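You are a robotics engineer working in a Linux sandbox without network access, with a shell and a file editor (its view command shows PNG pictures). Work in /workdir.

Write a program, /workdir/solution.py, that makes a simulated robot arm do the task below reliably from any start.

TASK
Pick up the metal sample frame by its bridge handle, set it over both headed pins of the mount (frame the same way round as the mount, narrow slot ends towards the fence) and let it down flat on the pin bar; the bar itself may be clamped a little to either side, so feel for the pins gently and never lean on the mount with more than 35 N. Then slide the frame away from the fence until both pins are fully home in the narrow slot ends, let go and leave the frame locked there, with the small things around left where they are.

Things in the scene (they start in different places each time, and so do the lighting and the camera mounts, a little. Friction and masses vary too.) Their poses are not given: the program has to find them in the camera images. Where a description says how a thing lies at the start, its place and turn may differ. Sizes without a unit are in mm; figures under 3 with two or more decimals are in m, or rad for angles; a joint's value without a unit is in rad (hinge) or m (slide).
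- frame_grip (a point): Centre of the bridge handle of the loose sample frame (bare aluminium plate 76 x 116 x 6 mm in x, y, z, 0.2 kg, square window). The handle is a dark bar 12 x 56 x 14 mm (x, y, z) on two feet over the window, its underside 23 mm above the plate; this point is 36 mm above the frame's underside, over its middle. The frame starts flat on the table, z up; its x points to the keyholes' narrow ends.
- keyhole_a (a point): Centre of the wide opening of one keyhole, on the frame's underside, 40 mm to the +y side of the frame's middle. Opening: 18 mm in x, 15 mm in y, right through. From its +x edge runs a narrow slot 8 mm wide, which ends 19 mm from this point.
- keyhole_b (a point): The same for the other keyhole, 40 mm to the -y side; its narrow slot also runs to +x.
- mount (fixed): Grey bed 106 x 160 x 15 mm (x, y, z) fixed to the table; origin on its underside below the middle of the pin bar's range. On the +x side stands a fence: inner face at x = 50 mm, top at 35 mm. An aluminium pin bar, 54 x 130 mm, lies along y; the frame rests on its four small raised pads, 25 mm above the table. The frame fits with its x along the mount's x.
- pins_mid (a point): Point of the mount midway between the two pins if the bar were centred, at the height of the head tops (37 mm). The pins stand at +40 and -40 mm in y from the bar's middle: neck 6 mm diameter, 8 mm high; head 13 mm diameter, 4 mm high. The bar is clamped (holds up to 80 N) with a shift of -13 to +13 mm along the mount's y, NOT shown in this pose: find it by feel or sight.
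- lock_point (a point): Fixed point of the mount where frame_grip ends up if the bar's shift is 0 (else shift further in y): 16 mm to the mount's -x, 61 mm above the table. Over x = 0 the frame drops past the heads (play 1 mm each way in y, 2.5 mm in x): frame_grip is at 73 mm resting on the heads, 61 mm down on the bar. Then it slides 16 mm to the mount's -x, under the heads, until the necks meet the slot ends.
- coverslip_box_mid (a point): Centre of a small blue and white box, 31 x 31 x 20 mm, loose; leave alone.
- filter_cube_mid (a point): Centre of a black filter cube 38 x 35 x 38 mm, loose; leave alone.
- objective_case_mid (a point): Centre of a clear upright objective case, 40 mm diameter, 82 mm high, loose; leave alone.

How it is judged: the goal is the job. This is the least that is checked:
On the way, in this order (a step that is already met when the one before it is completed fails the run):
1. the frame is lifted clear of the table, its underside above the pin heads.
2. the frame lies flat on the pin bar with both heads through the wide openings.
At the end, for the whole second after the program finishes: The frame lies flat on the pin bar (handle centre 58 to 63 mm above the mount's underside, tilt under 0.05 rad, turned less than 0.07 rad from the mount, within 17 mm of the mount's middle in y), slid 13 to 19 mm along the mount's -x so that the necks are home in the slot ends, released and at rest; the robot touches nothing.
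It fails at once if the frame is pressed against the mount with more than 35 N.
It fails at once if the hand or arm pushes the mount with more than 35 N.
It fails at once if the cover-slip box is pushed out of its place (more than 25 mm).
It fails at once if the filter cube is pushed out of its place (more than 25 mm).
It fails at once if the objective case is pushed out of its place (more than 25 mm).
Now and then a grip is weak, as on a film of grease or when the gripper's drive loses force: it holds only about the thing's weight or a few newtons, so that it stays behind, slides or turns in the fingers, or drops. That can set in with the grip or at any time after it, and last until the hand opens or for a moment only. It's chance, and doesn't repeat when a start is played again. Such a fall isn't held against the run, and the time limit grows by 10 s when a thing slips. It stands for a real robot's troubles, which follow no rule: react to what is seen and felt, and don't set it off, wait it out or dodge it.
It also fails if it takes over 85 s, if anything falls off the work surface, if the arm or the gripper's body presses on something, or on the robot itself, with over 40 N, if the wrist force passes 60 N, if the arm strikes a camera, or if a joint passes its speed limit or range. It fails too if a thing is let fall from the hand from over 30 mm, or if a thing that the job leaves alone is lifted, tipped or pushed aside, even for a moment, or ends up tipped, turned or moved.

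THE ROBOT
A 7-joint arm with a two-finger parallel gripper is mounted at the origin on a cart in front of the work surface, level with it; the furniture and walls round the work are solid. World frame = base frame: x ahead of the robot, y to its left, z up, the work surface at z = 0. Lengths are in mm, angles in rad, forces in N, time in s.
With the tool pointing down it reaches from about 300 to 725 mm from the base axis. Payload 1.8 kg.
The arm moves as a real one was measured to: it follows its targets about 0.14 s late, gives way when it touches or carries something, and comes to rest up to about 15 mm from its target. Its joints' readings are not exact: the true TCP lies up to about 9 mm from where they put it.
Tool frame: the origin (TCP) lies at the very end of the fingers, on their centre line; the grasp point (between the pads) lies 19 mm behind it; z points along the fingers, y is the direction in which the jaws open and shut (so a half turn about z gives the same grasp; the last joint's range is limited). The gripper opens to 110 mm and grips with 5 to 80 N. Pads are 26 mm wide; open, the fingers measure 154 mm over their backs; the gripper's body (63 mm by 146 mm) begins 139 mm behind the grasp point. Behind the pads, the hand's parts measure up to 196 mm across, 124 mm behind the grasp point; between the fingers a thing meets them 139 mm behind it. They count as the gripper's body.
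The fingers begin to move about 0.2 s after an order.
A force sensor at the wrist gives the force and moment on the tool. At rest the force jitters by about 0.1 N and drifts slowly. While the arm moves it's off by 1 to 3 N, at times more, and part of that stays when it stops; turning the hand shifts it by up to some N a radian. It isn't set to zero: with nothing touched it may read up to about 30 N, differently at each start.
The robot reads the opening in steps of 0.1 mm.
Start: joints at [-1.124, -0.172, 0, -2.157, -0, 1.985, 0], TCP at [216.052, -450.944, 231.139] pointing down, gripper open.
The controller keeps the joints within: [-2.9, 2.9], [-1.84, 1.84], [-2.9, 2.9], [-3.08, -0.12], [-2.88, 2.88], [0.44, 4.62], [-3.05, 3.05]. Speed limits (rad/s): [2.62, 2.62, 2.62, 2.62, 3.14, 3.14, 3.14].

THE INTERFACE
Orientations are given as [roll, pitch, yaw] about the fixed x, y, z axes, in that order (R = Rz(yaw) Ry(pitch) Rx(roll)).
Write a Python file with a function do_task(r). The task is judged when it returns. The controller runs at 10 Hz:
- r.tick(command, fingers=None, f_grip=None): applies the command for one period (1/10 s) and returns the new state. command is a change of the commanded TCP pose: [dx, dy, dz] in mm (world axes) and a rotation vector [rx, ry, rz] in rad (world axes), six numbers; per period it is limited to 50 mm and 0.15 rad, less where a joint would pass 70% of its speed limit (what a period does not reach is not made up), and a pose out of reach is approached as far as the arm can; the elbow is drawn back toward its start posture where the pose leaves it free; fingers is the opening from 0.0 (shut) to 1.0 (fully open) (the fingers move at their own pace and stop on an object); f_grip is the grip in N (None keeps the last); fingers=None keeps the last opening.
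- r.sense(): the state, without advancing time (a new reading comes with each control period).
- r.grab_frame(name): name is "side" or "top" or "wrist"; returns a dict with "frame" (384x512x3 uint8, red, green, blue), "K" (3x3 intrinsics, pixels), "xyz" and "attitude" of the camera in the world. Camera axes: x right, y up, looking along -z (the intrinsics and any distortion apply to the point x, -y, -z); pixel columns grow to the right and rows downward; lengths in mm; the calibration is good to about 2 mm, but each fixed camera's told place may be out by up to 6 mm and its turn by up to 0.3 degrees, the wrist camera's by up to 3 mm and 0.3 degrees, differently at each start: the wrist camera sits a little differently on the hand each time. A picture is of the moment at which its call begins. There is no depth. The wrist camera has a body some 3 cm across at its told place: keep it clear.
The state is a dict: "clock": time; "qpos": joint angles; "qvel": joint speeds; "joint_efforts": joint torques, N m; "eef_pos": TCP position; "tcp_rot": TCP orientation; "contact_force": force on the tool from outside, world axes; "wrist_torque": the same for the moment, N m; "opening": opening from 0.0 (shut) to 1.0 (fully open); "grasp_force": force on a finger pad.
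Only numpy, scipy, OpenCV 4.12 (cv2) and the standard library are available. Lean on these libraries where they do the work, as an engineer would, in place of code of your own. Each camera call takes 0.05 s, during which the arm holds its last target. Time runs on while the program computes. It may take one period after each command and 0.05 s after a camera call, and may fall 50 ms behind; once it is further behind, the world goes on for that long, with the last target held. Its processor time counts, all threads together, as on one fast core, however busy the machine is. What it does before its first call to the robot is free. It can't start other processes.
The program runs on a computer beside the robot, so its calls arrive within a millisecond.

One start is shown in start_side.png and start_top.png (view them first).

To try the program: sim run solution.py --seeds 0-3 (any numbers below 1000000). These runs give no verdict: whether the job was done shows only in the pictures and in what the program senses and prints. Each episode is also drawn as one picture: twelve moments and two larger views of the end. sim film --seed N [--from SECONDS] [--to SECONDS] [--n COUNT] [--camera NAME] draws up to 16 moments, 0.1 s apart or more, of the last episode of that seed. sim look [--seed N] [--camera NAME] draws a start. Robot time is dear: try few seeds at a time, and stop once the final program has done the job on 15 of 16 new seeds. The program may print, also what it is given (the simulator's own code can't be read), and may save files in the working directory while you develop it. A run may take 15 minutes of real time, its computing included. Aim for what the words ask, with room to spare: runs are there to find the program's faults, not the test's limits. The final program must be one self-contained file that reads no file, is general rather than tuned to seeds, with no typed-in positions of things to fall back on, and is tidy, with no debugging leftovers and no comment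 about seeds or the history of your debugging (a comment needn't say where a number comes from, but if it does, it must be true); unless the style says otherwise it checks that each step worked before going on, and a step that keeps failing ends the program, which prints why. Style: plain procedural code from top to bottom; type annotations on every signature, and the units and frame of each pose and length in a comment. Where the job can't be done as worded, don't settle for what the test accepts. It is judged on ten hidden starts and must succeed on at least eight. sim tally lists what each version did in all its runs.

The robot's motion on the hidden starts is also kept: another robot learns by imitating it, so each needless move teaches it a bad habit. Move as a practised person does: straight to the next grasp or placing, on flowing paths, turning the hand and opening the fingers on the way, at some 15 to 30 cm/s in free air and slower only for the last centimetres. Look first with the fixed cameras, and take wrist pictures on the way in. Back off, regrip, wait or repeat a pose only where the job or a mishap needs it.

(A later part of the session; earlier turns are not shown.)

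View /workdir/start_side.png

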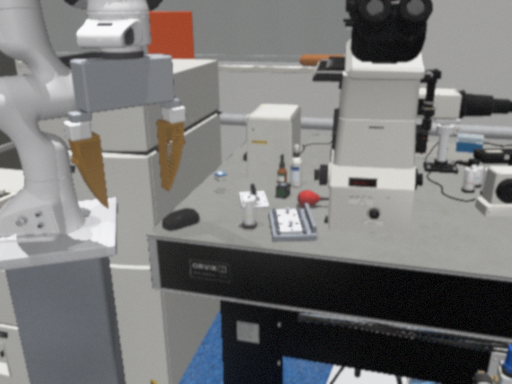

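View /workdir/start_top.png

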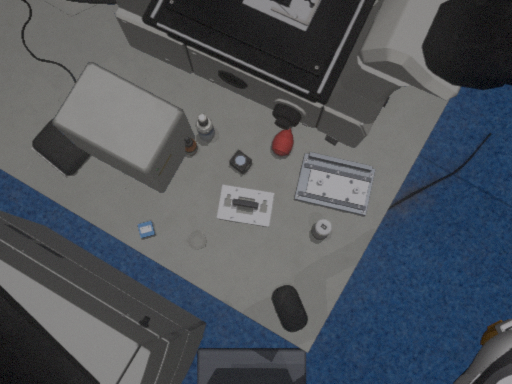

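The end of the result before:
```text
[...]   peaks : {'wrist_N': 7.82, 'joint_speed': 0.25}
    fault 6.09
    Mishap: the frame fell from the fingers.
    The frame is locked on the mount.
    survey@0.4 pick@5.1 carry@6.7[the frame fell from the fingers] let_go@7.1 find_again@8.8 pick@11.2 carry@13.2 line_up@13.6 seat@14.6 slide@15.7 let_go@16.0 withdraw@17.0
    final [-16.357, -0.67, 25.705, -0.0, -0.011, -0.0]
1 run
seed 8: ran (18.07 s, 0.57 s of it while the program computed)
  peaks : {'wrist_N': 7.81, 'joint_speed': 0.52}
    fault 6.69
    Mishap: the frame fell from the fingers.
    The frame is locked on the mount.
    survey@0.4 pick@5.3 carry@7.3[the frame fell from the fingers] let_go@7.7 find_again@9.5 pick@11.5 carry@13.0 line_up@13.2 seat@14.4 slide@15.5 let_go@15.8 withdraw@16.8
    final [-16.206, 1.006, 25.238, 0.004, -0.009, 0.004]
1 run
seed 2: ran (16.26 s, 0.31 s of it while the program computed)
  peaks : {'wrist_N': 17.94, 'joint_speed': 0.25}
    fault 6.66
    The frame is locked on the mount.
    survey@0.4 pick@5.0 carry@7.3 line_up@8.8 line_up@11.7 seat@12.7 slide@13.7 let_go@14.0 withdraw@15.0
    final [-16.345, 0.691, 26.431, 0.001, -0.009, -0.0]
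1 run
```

```bash
cd /workdir; python3 show.py 8 6.6 12.4 | cut -c1-170; cp a.png b.png; python3 show.py 2 6.6 12.8 | cut -c1-170; sim film --seed 8 --from 6.5 --to 12.5 --n 12 --camera side
```

View /workdir/b.png

View /workdir/a.png

```text
6.69 carry [ 516.5   39.8   84.1] e [-0.2 -1.5 -0.6] F [ 0.9  0.7 -2.4] rel [-26.8 144.2  64.4  -0.5  -0.2  13.9] o7.7 g50
6.79 carry [ 515.7   12.3   84.1] e [ 0.2 -1.9 -0.6] F [-0.7  0.4  0.6] rel [-21.5 117.1  64.4  -0.5  -0.1  11.5] o11.3 g5
6.94 carry [514.3 -27.3  84.5] e [ 0.5 -2.3 -0.2] F [-0.7 -0.7  4.0] rel [-13.9  78.2  64.8  -0.6  -0.2   8.2] o13.3 g0
7.04 carry [513.2 -49.8  85.3] e [ 0.3 -1.4  0.6] F [ 0.7  0.1  1.5] rel [-10.0  56.0  65.6  -0.5  -0.3   6.1] o14.2 g0
7.19 carry [511.5 -77.5  86.6] e [-0.2 -0.9  1.9] F [-0.6 -1.2  0.6] rel [-5.3 28.5 66.9 -0.5 -0.6  3.4] o6.7 g0
7.29 carry [511.4 -90.3  87.4] e [ 0.3 -0.0  3.2] F [ 1.2 -1.0 -0.5] rel [-2.6 16.0 67.7 -0.4 -0.8  2.1] o0.8 g0
7.39 let_g [510.6 -98.6  86.7] e [-0.8 -8.2 -0.7] F [-1.5 -3.6 -1.0] rel [-1.5  7.8 67.0 -0.5 -0.7  1.0] o0.5 g0
7.49 let_g [511.0 -95.4  86.5] e [-0.4 -5.1 -0.8] F [-0.1 -0.5  2.4] rel [-1.8 11.0 66.8 -0.4 -0.7  1.6] o0.5 g0
7.59 let_g [512.0 -89.7  86.5] e [ 0.6  0.6 -0.8] F [ 0.6  0.3  1.1] rel [-2.1 16.8 66.8 -0.4 -0.7  2.4] o26.3 g0
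7.69 let_g [512.2 -88.5  86.5] e [ 0.9  1.9 -0.8] F [ 0.1 -0.8  0.6] rel [-2.2 18.0 66.8 -0.4 -0.7  2.5] o41.8 g0
7.84 find_ [512.2 -88.9  86.5] e [ 0.8  1.5 -0.8] F [-0.0 -0.2  0.6] rel [-2.1 17.6 66.8 -0.4 -0.7  2.4] o43.9 g0
7.94 find_ [512.3 -88.9  86.8] e [ 0.9  1.5 -0.6] F [ 0.0 -0.8  0.1] rel [-2.0 17.6 67.1 -0.4 -0.7  2.4] o44.0 g0
8.04 find_ [512.2 -88.9  87.9] e [ 0.8  1.4 -0.6] F [ 0.3 -0.5 -0.1] rel [-2.1 17.6 68.3 -0.4 -0.8  2.4] o69.9 g0
8.14 find_ [511.5 -88.8  91.0] e [ 0.1  1.5 -1.1] F [-0.6 -0.4 -0.2] rel [-2.8 17.5 71.3 -0.4 -0.7  2.4] o85.8 g0
8.24 find_ [511.2 -88.8  96.6] e [-0.2  1.5 -1.4] F [-0.3 -0.9  0.4] rel [-3.1 17.4 76.9 -0.4 -0.6  2.4] o87.8 g0
8.34 find_ [511.2 -87.7 104.3] e [-0.4  0.6 -1.4] F [ 0.9 -1.1  0.2] rel [-3.4 18.5 84.6 -0.4 -0.5  2.2] o88.0 g0
8.44 find_ [511.6 -83.1 112.6] e [-0.5 -0.6 -1.3] F [ 0.0 -0.9 -0.0] rel [-4.0 23.1 92.9 -0.2 -0.5  2.1] o88.0 g0
8.54 find_ [512.6 -75.2 120.4] e [-0.4 -1.8 -0.9] F [-0.0 -0.1  0.8] rel [ -4.8  31.0 100.7  -0.2  -0.5   2.1] o88.0 g0
8.64 find_ [513.8 -65.0 126.1] e [-0.2 -1.8 -0.4] F [-0.0 -0.1  1.5] rel [ -5.9  41.2 106.4  -0.1  -0.5   2.3] o88.0 g0
8.74 find_ [514.7 -56.3 129.1] e [-0.0 -1.4 -0.3] F [-0.4  1.0  1.1] rel [ -7.0  49.9 109.4  -0.1  -0.5   2.5] o88.0 g0
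8.84 find_ [515.4 -51.1 129.4] e [ 0.2 -0.9 -0.6] F [ 0.5  0.2 -0.7] rel [ -7.5  55.1 109.7  -0.1  -0.6   2.7] o88.0 g0
8.94 find_ [515.4 -49.8 129.4] e [ 0.2 -0.7 -0.6] F [ 0.3 -0.1  0.6] rel [ -7.7  56.4 109.7  -0.1  -0.5   3.0] o88.0 g0
9.38 find_ [515.4 -49.9 129.4] e [ 0.1 -0.7 -0.6] F [ 0.3 -0.6  0.5] rel [ -7.7  56.4 109.7  -0.1  -0.5   2.8] o88.0 g0
9.47 find_ [515.3 -49.8 129.4] e [ 0.1 -0.7 -0.6] F [ 0.1 -0.3  0.1] rel [ -7.8  56.4 109.7  -0.1  -0.5   2.8] o88.0 g0
9.57 pick  [515.3 -49.8 129.4] e [ 0.0 -0.7 -0.6] F [ 0.2 -0.4  0.6] rel [ -7.9  56.4 109.7  -0.1  -0.5   2.8] o88.0 g0
9.68 pick  [515.3 -49.2 129.4] e [ 0.1 -0.1 -0.6] F [-0.3 -1.4  0.5] rel [ -7.9  57.0 109.7  -0.2  -0.5   2.2] o88.0 g0
9.82 pick  [515.2 -48.6 128.0] e [-0.8 -4.8  0.9] F [ 1.0 -2.0  1.3] rel [ -8.2  57.0 108.3  -3.6  -0.7   1.3] o50.3 g0
9.93 pick  [514.5 -48.6 123.9] e [ -2.6 -13.5   2.7] F [-0.3 -1.4  0.8] rel [ -8.8  55.6 104.2 -12.1  -1.0  -0.2] o44.8 g0
10.07 pick  [516.4 -24.4 111.7] e [-2.8 -5.6  4.4] F [-1.2  2.7 -0.6] rel [-12.3  77.6  92.2 -24.5  -1.3  -1.3] o44.0 g0
10.18 pick  [516.1 -12.4 101.8] e [-4.1 -1.4  5.0] F [-0.7  3.0  0.4] rel [-15.3  87.9  82.6 -33.5  -1.3  -1.6] o44.0 g0
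10.32 pick  [517.8  -1.6  82.2] e [-2.3  7.2 -0.5] F [ 2.3  2.7 -1.6] rel [-16.0  97.6  63.4 -41.8  -1.3  -1.8] o44.0 g0
10.43 pick  [519.0  -2.1  68.5] e [-0.4 10.1 -6.0] F [-0.6  1.2 -2.0] rel [-14.8  97.3  49.7 -42.2  -1.0  -1.4] o44.0 g0
10.57 pick  [519.1 -17.1  61.6] e [ 1.0  0.3 -0.9] F [-0.6 -3.7  1.2] rel [-11.4  82.7  42.9 -42.6  -1.3  -2.4] o44.0 g0
10.68 pick  [519.4 -22.6  58.6] e [ 2.0 -2.3  3.0] F [-0.0 -2.7  2.1] rel [ -9.8  77.3  39.9 -42.7  -1.7  -2.6] o44.0 g0
10.82 pick  [517.6 -22.7  49.5] e [ 1.1  0.7  1.7] F [-0.6 -2.0  0.9] rel [-11.6  76.9  30.8 -42.6  -1.3  -2.0] o44.0 g0
10.93 pick  [516.5 -23.2  44.2] e [ 0.5  1.4 -0.5] F [-0.9 -2.1 -0.2] rel [-12.5  76.2  25.4 -42.7  -0.9  -1.9] o44.0 g0
11.03 pick  [515.7 -25.3  42.5] e [-0.0 -0.2 -0.6] F [-0.4 -2.4  0.4] rel [-12.9  73.9  23.8 -42.9  -0.8  -2.0] o44.0 g0
11.12 pick  [515.7 -26.5  42.6] e [ 0.1 -1.4 -0.3] F [ 0.0 -2.7  0.6] rel [-12.6  72.7  23.9 -43.0  -0.8  -2.2] o44.0 g0
11.22 pick  [515.8 -25.9  42.7] e [ 0.2 -0.7 -0.2] F [ 0.1 -2.2  1.2] rel [-12.7  73.3  24.0 -43.1  -0.9  -2.0] o44.0 g0
11.32 pick  [515.9 -24.9  42.8] e [ 0.3  0.1 -0.2] F [-0.0 -2.1  0.6] rel [-12.8  74.2  24.1 -43.2  -1.0  -1.8] o18.1 g0
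11.43 pick  [516.0 -24.7  42.7] e [ 0.4  0.4 -0.3] F [ 0.1 -1.9 -1.2] rel [-12.7  74.5  24.0 -43.3  -1.1  -1.7] o7.9 g50
11.57 carry [516.0 -24.8  42.7] e [ 0.5  0.2 -0.4] F [-0.4 -1.7 -1.1] rel [-13.1  72.7  22.9 -43.4  -0.8  -2.0] o7.7 g50
11.72 carry [516.1 -24.9  42.9] e [ 0.6  0.0 -0.7] F [-0.1 -2.1 -1.7] rel [-12.9  72.5  23.1 -43.5  -0.9  -2.0] o7.7 g50
11.82 carry [516.2 -25.4  44.5] e [ 0.6 -0.5 -2.2] F [-0.0 -2.8 -2.1] rel [-12.8  72.0  24.7 -43.4  -0.9  -2.2] o7.7 g50
11.97 carry [515.5 -26.9  52.2] e [-0.1 -1.9 -5.1] F [ 0.9 -1.4 -2.2] rel [-13.2  70.5  32.3 -43.2  -0.6  -2.3] o7.7 g50
12.07 carry [515.9 -28.0  61.3] e [ 0.4 -1.4 -5.5] F [ 1.0 -1.4 -3.8] rel [-12.6  69.7  41.3 -42.1  -0.5  -2.0] o7.7 g50
12.22 carry [515.6 -33.2  77.1] e [ 0.8  4.5 -2.8] F [ 0.2  0.0 -1.7] rel [-11.7  65.3  56.8 -37.8  -0.2  -1.3] o7.7 g50
12.32 carry [514.5 -39.8  82.6] e [ 0.3 11.0 -2.7] F [-0.3  3.4 -0.3] rel [-11.5  59.8  61.9 -29.9   0.7  -0.3] o7.7 g50
pic 6.79 fr 0.85->0.86 [-0.1 -0.0 -0.3  0.0  0.0 -0.2] bar False 0.29/30 0.47 [ 512.5 -106.0    4.5] held [-1.0 -2.0 15.2]
pic 7.04 fr 0.12->0.13 [-0.0 -0.2  0.0 -0.5 -0.1 -0.0] bar False 0.11/53 0.18 [ 512.5 -106.0    4.5] held [-1.0 -2.0 15.2]
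pic 7.69 fr 0.08->0.09 [ 0.1  0.3 -2.8  1.3  0.1  0.0] bar False 0.10/57 0.17 [ 512.5 -106.0    4.5] held [-1.0 -2.0 15.2]
pic 8.94 fr 0.12->0.14 [-0.0 -0.3 -0.8 -5.3 -0.0 -0.0] bar False 0.23/61 0.30 [ 512.5 -106.0    4.5] held [-1.0 -2.0 15.2]
pic 9.68 fr 0.77->0.77 [-0.0  0.0 -0.0  0.0 -0.0 -0.0] bar False 0.25/56 0.36 [ 512.5 -106.0    4.5] held [-1.0 -2.0 15.2]
pic 9.93 fr 0.80->0.79 [ 0.1 -0.4  0.7 -0.7 -0.1  0.2] bar False 0.54/55 0.54 [ 512.5 -106.0    4.5] held [-1.0 -2.0 15.2]
pic 10.18 fr 0.85->0.84 [ 0.1 -0.1  0.5 -0.8  0.0  0.1] bar False 0.71/60 0.84 [ 512.5 -106.0    4.5] held [-1.0 -2.0 15.2]
pic 10.43 fr 0.85->0.85 [-0.0  0.0 -0.1  0.3  0.0 -0.0] bar False 0.53/63 0.83 [ 512.5 -106.0    4.5] held [-1.0 -2.0 15.2]
pic 10.68 fr 0.85->0.85 [ 0.0 -0.0  0.1 -0.3 -0.0  0.0] bar False 0.53/62 0.83 [ 512.5 -106.0    4.5] held [-1.0 -2.0 15.2]
pic 11.43 fr 0.85->0.85 [-0.0  0.2  0.2  2.5  0.3 -0.2] bar False 0.54/64 0.83 [ 512.5 -106.0    4.5] held [ 0.1 -1.5 17.0]
pic 11.57 fr 0.86->0.87 [-0.0  0.2  0.6  2.7  0.2 -0.2] bar False 0.54/62 0.82 [ 512.5 -106.0    4.5] held [ 0.1 -1.5 17.0]
pic 11.82 fr 0.87->0.86 [-0.0  0.4  0.4  3.2  0.1 -0.3] bar False 0.56/63 0.83 [ 512.5 -106.0    4.5] held [ 0.1 -1.5 17.0]
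pic 12.07 fr 0.87->0.87 [-0.1  0.4  0.2  2.9  0.1 -0.1] bar False 0.66/58 0.80 [ 512.5 -106.0    4.5] held [ 0.1 -1.5 17.0]
pic 12.32 fr 0.83->0.84 [-0.1  0.4  0.3  2.6  0.1 -0.2] bar False 0.67/56 0.68 [ 512.5 -106.0    4.5] held [ 0.1 -1.5 17.0]
6.61 carry [544.7 -86.4  84.1] e [-0.8  0.3  1.5] F [ 0.3 -2.1 -2.2] rel [-8.0 57.2 66.5 -1.0 -0.5  7.7] o9.5 g50
6.76 carry [ 550.9 -114.9   83.0] e [-0.4 -0.3  0.5] F [ 1.9 -0.3  0.3] rel [-4.1 28.3 65.5 -0.8 -0.3  4.3] o11.3 g5
6.86 carry [ 554.0 -127.9   81.7] e [-0.1  0.0 -0.2] F [ 0.7 -0.3  0.9] rel [-2.0 15.2 64.1 -0.6 -0.3  2.4] o11.3 g5
7.01 carry [ 557.9 -140.4   79.8] e [ 1.4 -0.7  1.6] F [ 0.0 -0.4  2.0] rel [ 0.2  3.8 62.2 -0.5 -0.5  0.7] o14.2 g0
7.11 carry [ 557.8 -143.2   77.2] e [ 0.7 -0.5  3.2] F [-0.3  0.2  1.9] rel [-0.1  1.1 59.6 -0.5 -0.3  0.2] o14.3 g0
7.26 carry [ 558.5 -143.3   76.1] e [ 1.1 -0.2  8.9] F [-2.3  1.1  6.5] rel [ 0.5  9.1 42.9 16.8 -0.1  0.6] o9.1 g50
7.36 line_ [ 558.6 -143.3   76.0] e [  1.0   0.2  12.4] F [-2.3  1.8  7.3] rel [ 0.7  9.1 42.8 16.8 -0.2  0.5] o9.1 g50
7.51 line_ [ 558.7 -143.6   76.0] e [  0.8   0.9  12.7] F [-0.3  2.8  3.3] rel [  0.8   8.4  42.7  15.7   0.0   0.0] o9.1 g50
7.61 line_ [ 559.2 -144.6   76.1] e [ 1.1  0.8  8.9] F [ 1.0  0.3  0.0] rel [ 1.2  6.0 42.5 11.4  0.3 -0.3] o9.1 g50
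7.76 line_ [ 559.2 -142.7   78.0] e [ 1.0  3.8  4.0] F [-1.0  0.1 -3.3] rel [ 1.0  7.6 42.7  4.9  0.8 -0.3] o9.1 g50
7.86 line_ [ 559.2 -141.5   79.0] e [ 0.9  5.5  2.4] F [-0.6 -0.4 -0.4] rel [ 1.1  7.9 43.6  2.0  0.6 -0.0] o9.1 g50
8.01 line_ [ 559.5 -141.3   79.2] e [ 1.3  5.9  2.0] F [ 0.0  1.3  1.2] rel [  1.3   7.2  43.8   0.4   0.5   0.3] o9.1 g50
8.11 line_ [ 560.3 -143.0   79.2] e [ 2.0  4.7  2.0] F [ 1.2  0.5  1.1] rel [  2.1   5.5  43.8   0.3   0.1   0.1] o9.1 g50
8.26 line_ [ 560.7 -145.4   78.2] e [ 2.4  2.9  1.0] F [ 0.7  0.4 -0.9] rel [ 2.3  4.2 43.8  1.1  0.4 -0.2] o9.1 g50
8.36 line_ [ 560.7 -145.6   78.1] e [ 2.3  3.0  0.9] F [ 0.1  0.8 -0.5] rel [ 2.3  4.0 43.7  1.1  0.4 -0.2] o9.1 g50
8.51 line_ [ 561.0 -146.0   78.0] e [ 2.4  2.7  0.8] F [-0.0  0.2  0.4] rel [ 2.7  3.6 43.7  1.0  0.2 -0.2] o9.1 g50
8.61 line_ [ 561.2 -147.2   77.9] e [ 2.7  1.7  0.7] F [ 0.6 -0.0 -0.5] rel [ 3.0  2.2 43.6  0.7 -0.1  0.0] o9.1 g50
8.76 line_ [ 557.6 -150.7   74.1] e [-0.9 -1.5 -3.1] F [ 2.4 -1.1 -8.1] rel [-0.9 -0.1 38.6  0.4  0.3 -0.3] o9.1 g50
8.86 seat  [ 555.0 -150.6   71.4] e [-3.6 -1.3 -5.8] F [ 1.0 -2.1 -9.4] rel [-3.8  0.1 35.9  0.4  0.6 -0.1] o9.1 g50
9.01 seat  [ 554.9 -150.5   71.3] e [-3.6 -1.0 -5.8] F [ 1.1 -2.1 -8.7] rel [-3.7 -1.8 33.8 -9.9  0.9 -0.0] o9.1 g50
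9.11 seat  [ 554.9 -150.5   71.2] e [-3.6 -0.8 -5.3] F [ 1.1 -1.8 -8.0] rel [-3.7 -1.9 33.7 -9.9  0.9 -0.0] o9.1 g50
9.26 seat  [ 555.0 -149.9   70.3] e [-3.5  0.5 -4.2] F [ 1.3 -3.3 -8.4] rel [-3.5 -1.0 33.0 -9.2  0.9 -0.0] o9.1 g50
9.36 seat  [ 555.3 -149.3   68.6] e [-3.1  1.7 -3.7] F [ 1.1 -3.5 -7.0] rel [-3.1  0.6 31.5 -6.7  0.8  0.2] o9.1 g50
9.51 seat  [ 556.7 -153.1   66.0] e [-1.7 -1.4 -2.1] F [ 0.1 -3.5 -7.3] rel [-1.8 -2.1 29.4 -3.2  0.4  0.2] o9.1 g50
9.61 seat  [ 557.1 -154.6   64.4] e [-1.3 -2.7 -0.6] F [-0.2 -3.6 -3.7] rel [-1.6 -3.1 28.0 -1.3  0.2  0.1] o9.1 g50
9.76 seat  [ 557.0 -154.8   64.2] e [-1.3 -2.7  3.8] F [-0.8 -3.9 -2.7] rel [-1.4 -2.7 27.8 -0.4 -0.0  0.0] o9.1 g50
9.86 seat  [ 557.1 -154.8   64.2] e [-1.3 -2.8  6.4] F [-1.5 -3.6 -0.7] rel [-1.4 -2.7 27.7 -0.4 -0.0  0.0] o9.1 g50
10.01 seat  [ 557.1 -154.7   64.1] e [-1.3 -2.8  9.1] F [-2.3 -3.5  1.3] rel [-1.3 -2.9 27.6 -0.4 -0.0 -0.0] o9.1 g50
10.11 seat  [ 557.1 -154.7   64.1] e [-1.2 -2.8 10.0] F [-2.9 -3.5  2.7] rel [-1.3 -2.9 27.5 -0.4 -0.0 -0.0] o9.1 g50
10.26 seat  [ 557.1 -154.7   64.0] e [-1.2 -2.7 10.4] F [-3.5 -3.5  4.7] rel [-1.3 -2.8 27.4 -0.4 -0.0  0.1] o9.1 g50
10.41 seat  [ 557.1 -154.8   64.1] e [ 0.0 -0.0  0.1] F [-3.2 -3.4  3.1] rel [-1.3 -2.9 27.5 -0.4 -0.1  0.1] o9.1 g50
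10.51 seat  [ 557.1 -154.8   64.3] e [ 0.0 -0.0  0.2] F [-0.9 -3.5 -3.1] rel [-1.3 -2.9 27.7 -0.4 -0.1  0.0] o9.1 g50
10.61 seat  [ 557.1 -154.7   64.6] e [ 0.0  0.1 -1.8] F [ 0.4 -3.3 -6.5] rel [-1.3 -2.8 28.0 -0.4  0.0  0.1] o9.1 g50
10.71 seat  [ 557.5 -154.8   65.8] e [ 0.4 -0.1 -6.4] F [ 1.5 -3.7 -8.8] rel [-1.0 -2.9 29.2 -0.4  0.1  0.0] o9.1 g50
10.81 seat  [ 557.3 -155.0   66.7] e [  0.2  -0.3 -10.6] F [  2.4  -5.1 -13.7] rel [-1.3 -3.1 30.1 -0.4  0.3 -0.0] o9.1 g50
10.91 seat  [ 557.3 -155.0   66.7] e [  0.3  -0.3 -11.8] F [  2.3  -5.7 -14.7] rel [-1.2 -3.1 30.1 -0.4  0.3 -0.0] o9.1 g50
11.01 line_ [ 557.2 -155.1   67.0] e [  0.2  -0.3 -11.6] F [  2.7  -5.2 -15.8] rel [-1.4 -3.2 30.4 -0.4  0.4 -0.0] o9.1 g50
11.16 line_ [ 557.1 -155.1   67.1] e [  0.1  -0.3 -11.4] F [  3.1  -4.7 -17.8] rel [-1.5 -3.0 30.4 -0.4  0.4 -0.1] o9.1 g50
11.26 line_ [ 557.1 -155.0   67.3] e [  0.0  -0.2 -11.3] F [  3.6  -5.5 -20.0] rel [-1.6 -2.9 30.6 -0.3  0.4 -0.1] o9.1 g50
11.41 line_ [ 557.1 -154.8   67.5] e [ -0.2  -0.5 -11.1] F [  4.0  -6.3 -22.2] rel [-1.7 -2.7 30.8 -0.3  0.5 -0.1] o9.1 g50
11.51 line_ [ 557.0 -154.8   67.7] e [ -0.5  -1.1 -10.9] F [  4.3  -6.9 -24.6] rel [-1.8 -2.6 31.0 -0.2  0.5 -0.2] o9.1 g50
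11.66 line_ [ 557.9 -152.1   77.0] e [-0.2  0.6 -1.6] F [ 0.9 -3.4 -9.9] rel [-0.7 -0.0 40.3  0.1  0.5 -0.4] o9.1 g50
11.76 seat  [ 561.0 -152.5   88.9] e [ 2.7 -0.3 10.4] F [ 1.5 -2.9 -6.3] rel [ 2.8 -0.8 52.2 -0.2 -0.6 -0.4] o9.1 g50
11.91 seat  [ 562.4 -152.8   93.0] e [ 4.0 -0.7 14.5] F [ 1.6 -3.9 -7.9] rel [ 4.4 -1.2 56.1 -0.4 -1.2 -0.3] o9.1 g50
12.01 seat  [ 559.8 -152.2   90.3] e [ 1.4 -0.1 12.4] F [ 0.6 -4.4 -8.1] rel [ 1.6 -0.3 53.5 -0.3 -0.7 -0.3] o9.1 g50
12.16 seat  [ 558.3 -151.7   86.8] e [-0.1  0.3 11.0] F [ 0.9 -3.8 -8.5] rel [ 0.2  0.3 50.0 -0.2 -0.5 -0.3] o9.1 g50
12.26 seat  [ 558.7 -151.5   83.8] e [  0.3   0.5  10.2] F [ 1.5 -4.7 -7.9] rel [ 0.7  0.4 47.0 -0.1 -0.6 -0.2] o9.1 g50
12.41 seat  [ 558.1 -151.0   76.2] e [-0.3  1.0  6.8] F [ 0.8 -3.7 -7.8] rel [-0.1  1.1 39.2  0.0 -0.3 -0.2] o9.1 g50
12.51 seat  [ 558.1 -150.7   70.6] e [-0.3  1.3  4.4] F [ 1.4 -5.1 -8.4] rel [-0.1  1.4 33.6  0.1 -0.2 -0.1] o9.1 g50
12.66 seat  [ 558.7 -150.8   64.1] e [ 0.3  1.2  2.5] F [-3.8 -1.8  9.5] rel [ 0.5  1.3 26.8  0.2 -0.1 -0.1] o9.1 g50
pic 6.61 fr 0.68->0.68 [-0.1  0.2  0.6  2.3 -0.0 -0.1] bar False 0.14/57 0.64 [ 557.6 -142.2    1.8] held [-0.7 -0.5 15.8]
pic 6.86 fr 0.56->0.56 [-0.0 -0.1  0.3 -0.3  0.1 -0.1] bar True 0.80/35 0.87 [ 558.5 -143.6    1.8] held [-0.7 -0.5 15.8]
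pic 7.11 fr 0.61->0.62 [-0.1 -0.1 -1.0 -0.3  0.1  0.4] bar True 0.82/32 0.89 [ 558.3 -143.3    1.7] held [-9.3 -0.3 31.4]
pic 7.36 fr 0.63->0.66 [-0.2  0.2  0.2 -0.2  0.0 -0.3] bar True 0.81/32 0.88 [ 558.2 -143.2    1.7] held [-9.3 -0.3 31.4]
pic 7.61 fr 0.65->0.61 [ 0.0  0.0  0.4  0.2  0.1 -0.0] bar True 0.81/32 0.88 [ 558.3 -143.3    1.5] held [-11.3  -0.1  32.6]
pic 7.86 fr 0.57->0.61 [-0.0  0.7  0.0  0.7  0.1 -0.3] bar True 0.83/33 0.85 [ 558.5 -143.1    1.3] held [-11.3  -0.1  32.6]
pic 8.11 fr 0.58->0.57 [-0.0  0.0  0.0  0.0  0.2 -0.1] bar True 0.83/35 0.86 [ 558.5 -143.1    1.2] held [-12.3   0.2  31.6]
pic 8.36 fr 0.51->0.60 [-0.1  0.8 -1.0  0.0  0.1 -0.3] bar True 0.82/33 0.85 [ 558.3 -143.0    1.1] held [-12.3   0.2  31.6]
pic 8.61 fr 0.60->0.59 [ 0.0  0.0  0.4  0.1  0.1 -0.1] bar True 0.84/36 0.86 [ 558.2 -143.1    0.8] held [-13.5   0.3  32.8]
pic 8.86 fr 0.66->0.66 [ 0.0  0.0  0.1  0.2  0.0 -0.0] bar True 0.76/39 0.78 [ 558.4 -143.1    0.5] held [-11.9  -0.0  35.4]
pic 9.11 fr 0.67->0.67 [-0.1  0.1  0.3  0.4  0.0 -0.0] bar True 0.75/39 0.77 [ 558.4 -143.1    0.3] held [-11.9  -0.0  35.4]
pic 9.36 fr 0.72->0.73 [-0.2 -0.1  0.2 -0.4  0.1 -0.2] bar True 0.85/32 0.83 [ 558.4 -143.0    0.1] held [-11.9  -0.0  35.4]
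pic 9.61 fr 0.68->0.73 [-0.1  0.7  1.5  2.0 -0.1  0.0] bar True 0.75/35 0.78 [ 558.2 -143.1    0.2] held [-11.9  -0.0  35.4]
pic 9.86 fr 0.69->0.72 [-0.2  0.5  1.4  1.7  0.0  0.1] bar True 0.75/35 0.79 [ 558.2 -143.0    0.2] held [-11.9  -0.0  35.4]
pic 10.11 fr 0.69->0.73 [-0.2  0.5  1.4  1.7 -0.0  0.1] bar True 0.75/35 0.79 [ 558.2 -143.0    0.3] held [-11.9  -0.0  35.4]
pic 10.26 fr 0.69->0.73 [-0.2  0.6  1.5  1.7 -0.0  0.1] bar True 0.75/35 0.79 [ 558.2 -143.0    0.3] held [-11.9  -0.0  35.4]
pic 11.01 fr 0.72->0.73 [ 0.0  0.2  1.3  0.7 -0.0 -0.1] bar True 0.74/35 0.83 [ 558.3 -143.1    0.4] held [-11.9  -0.0  35.4]
pic 11.26 fr 0.74->0.74 [ 0.1  0.2  1.1  0.6 -0.0 -0.1] bar True 0.76/37 0.83 [ 558.4 -143.1    0.4] held [-11.9  -0.0  35.4]
pic 11.51 fr 0.75->0.73 [ 0.2  0.0  0.8  0.6 -0.0  0.0] bar True 0.75/37 0.84 [ 558.5 -143.0    0.4] held [-11.9  -0.0  35.4]
pic 11.76 fr 0.66->0.70 [-0.1 -0.4  1.4 -0.5  0.0 -0.3] bar True 0.83/36 0.85 [ 558.5 -143.1    0.6] held [-11.9  -0.0  35.4]
pic 12.01 fr 0.66->0.67 [-0.1 -0.4  0.3 -0.9 -0.0 -0.3] bar True 0.83/37 0.83 [ 558.3 -143.0    0.5] held [-11.9  -0.0  35.4]
pic 12.26 fr 0.72->0.71 [-0.1 -0.4  0.4 -0.8 -0.0 -0.3] bar True 0.83/35 0.85 [ 558.4 -143.1    0.7] held [-11.9  -0.0  35.4]
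pic 12.51 fr 0.69->0.70 [-0.1 -0.4  1.2 -0.5 -0.0 -0.3] bar True 0.82/37 0.84 [ 558.3 -143.1    1.0] held [-11.9  -0.0  35.4]
pic 12.66 fr 0.72->0.74 [-0.2  0.3  0.7  0.8  0.1 -0.1] bar True 0.83/34 0.87 [ 558.3 -143.1    1.0] held [-11.9  -0.0  35.4]
picture: /workdir/pics/part_0_8.png
```

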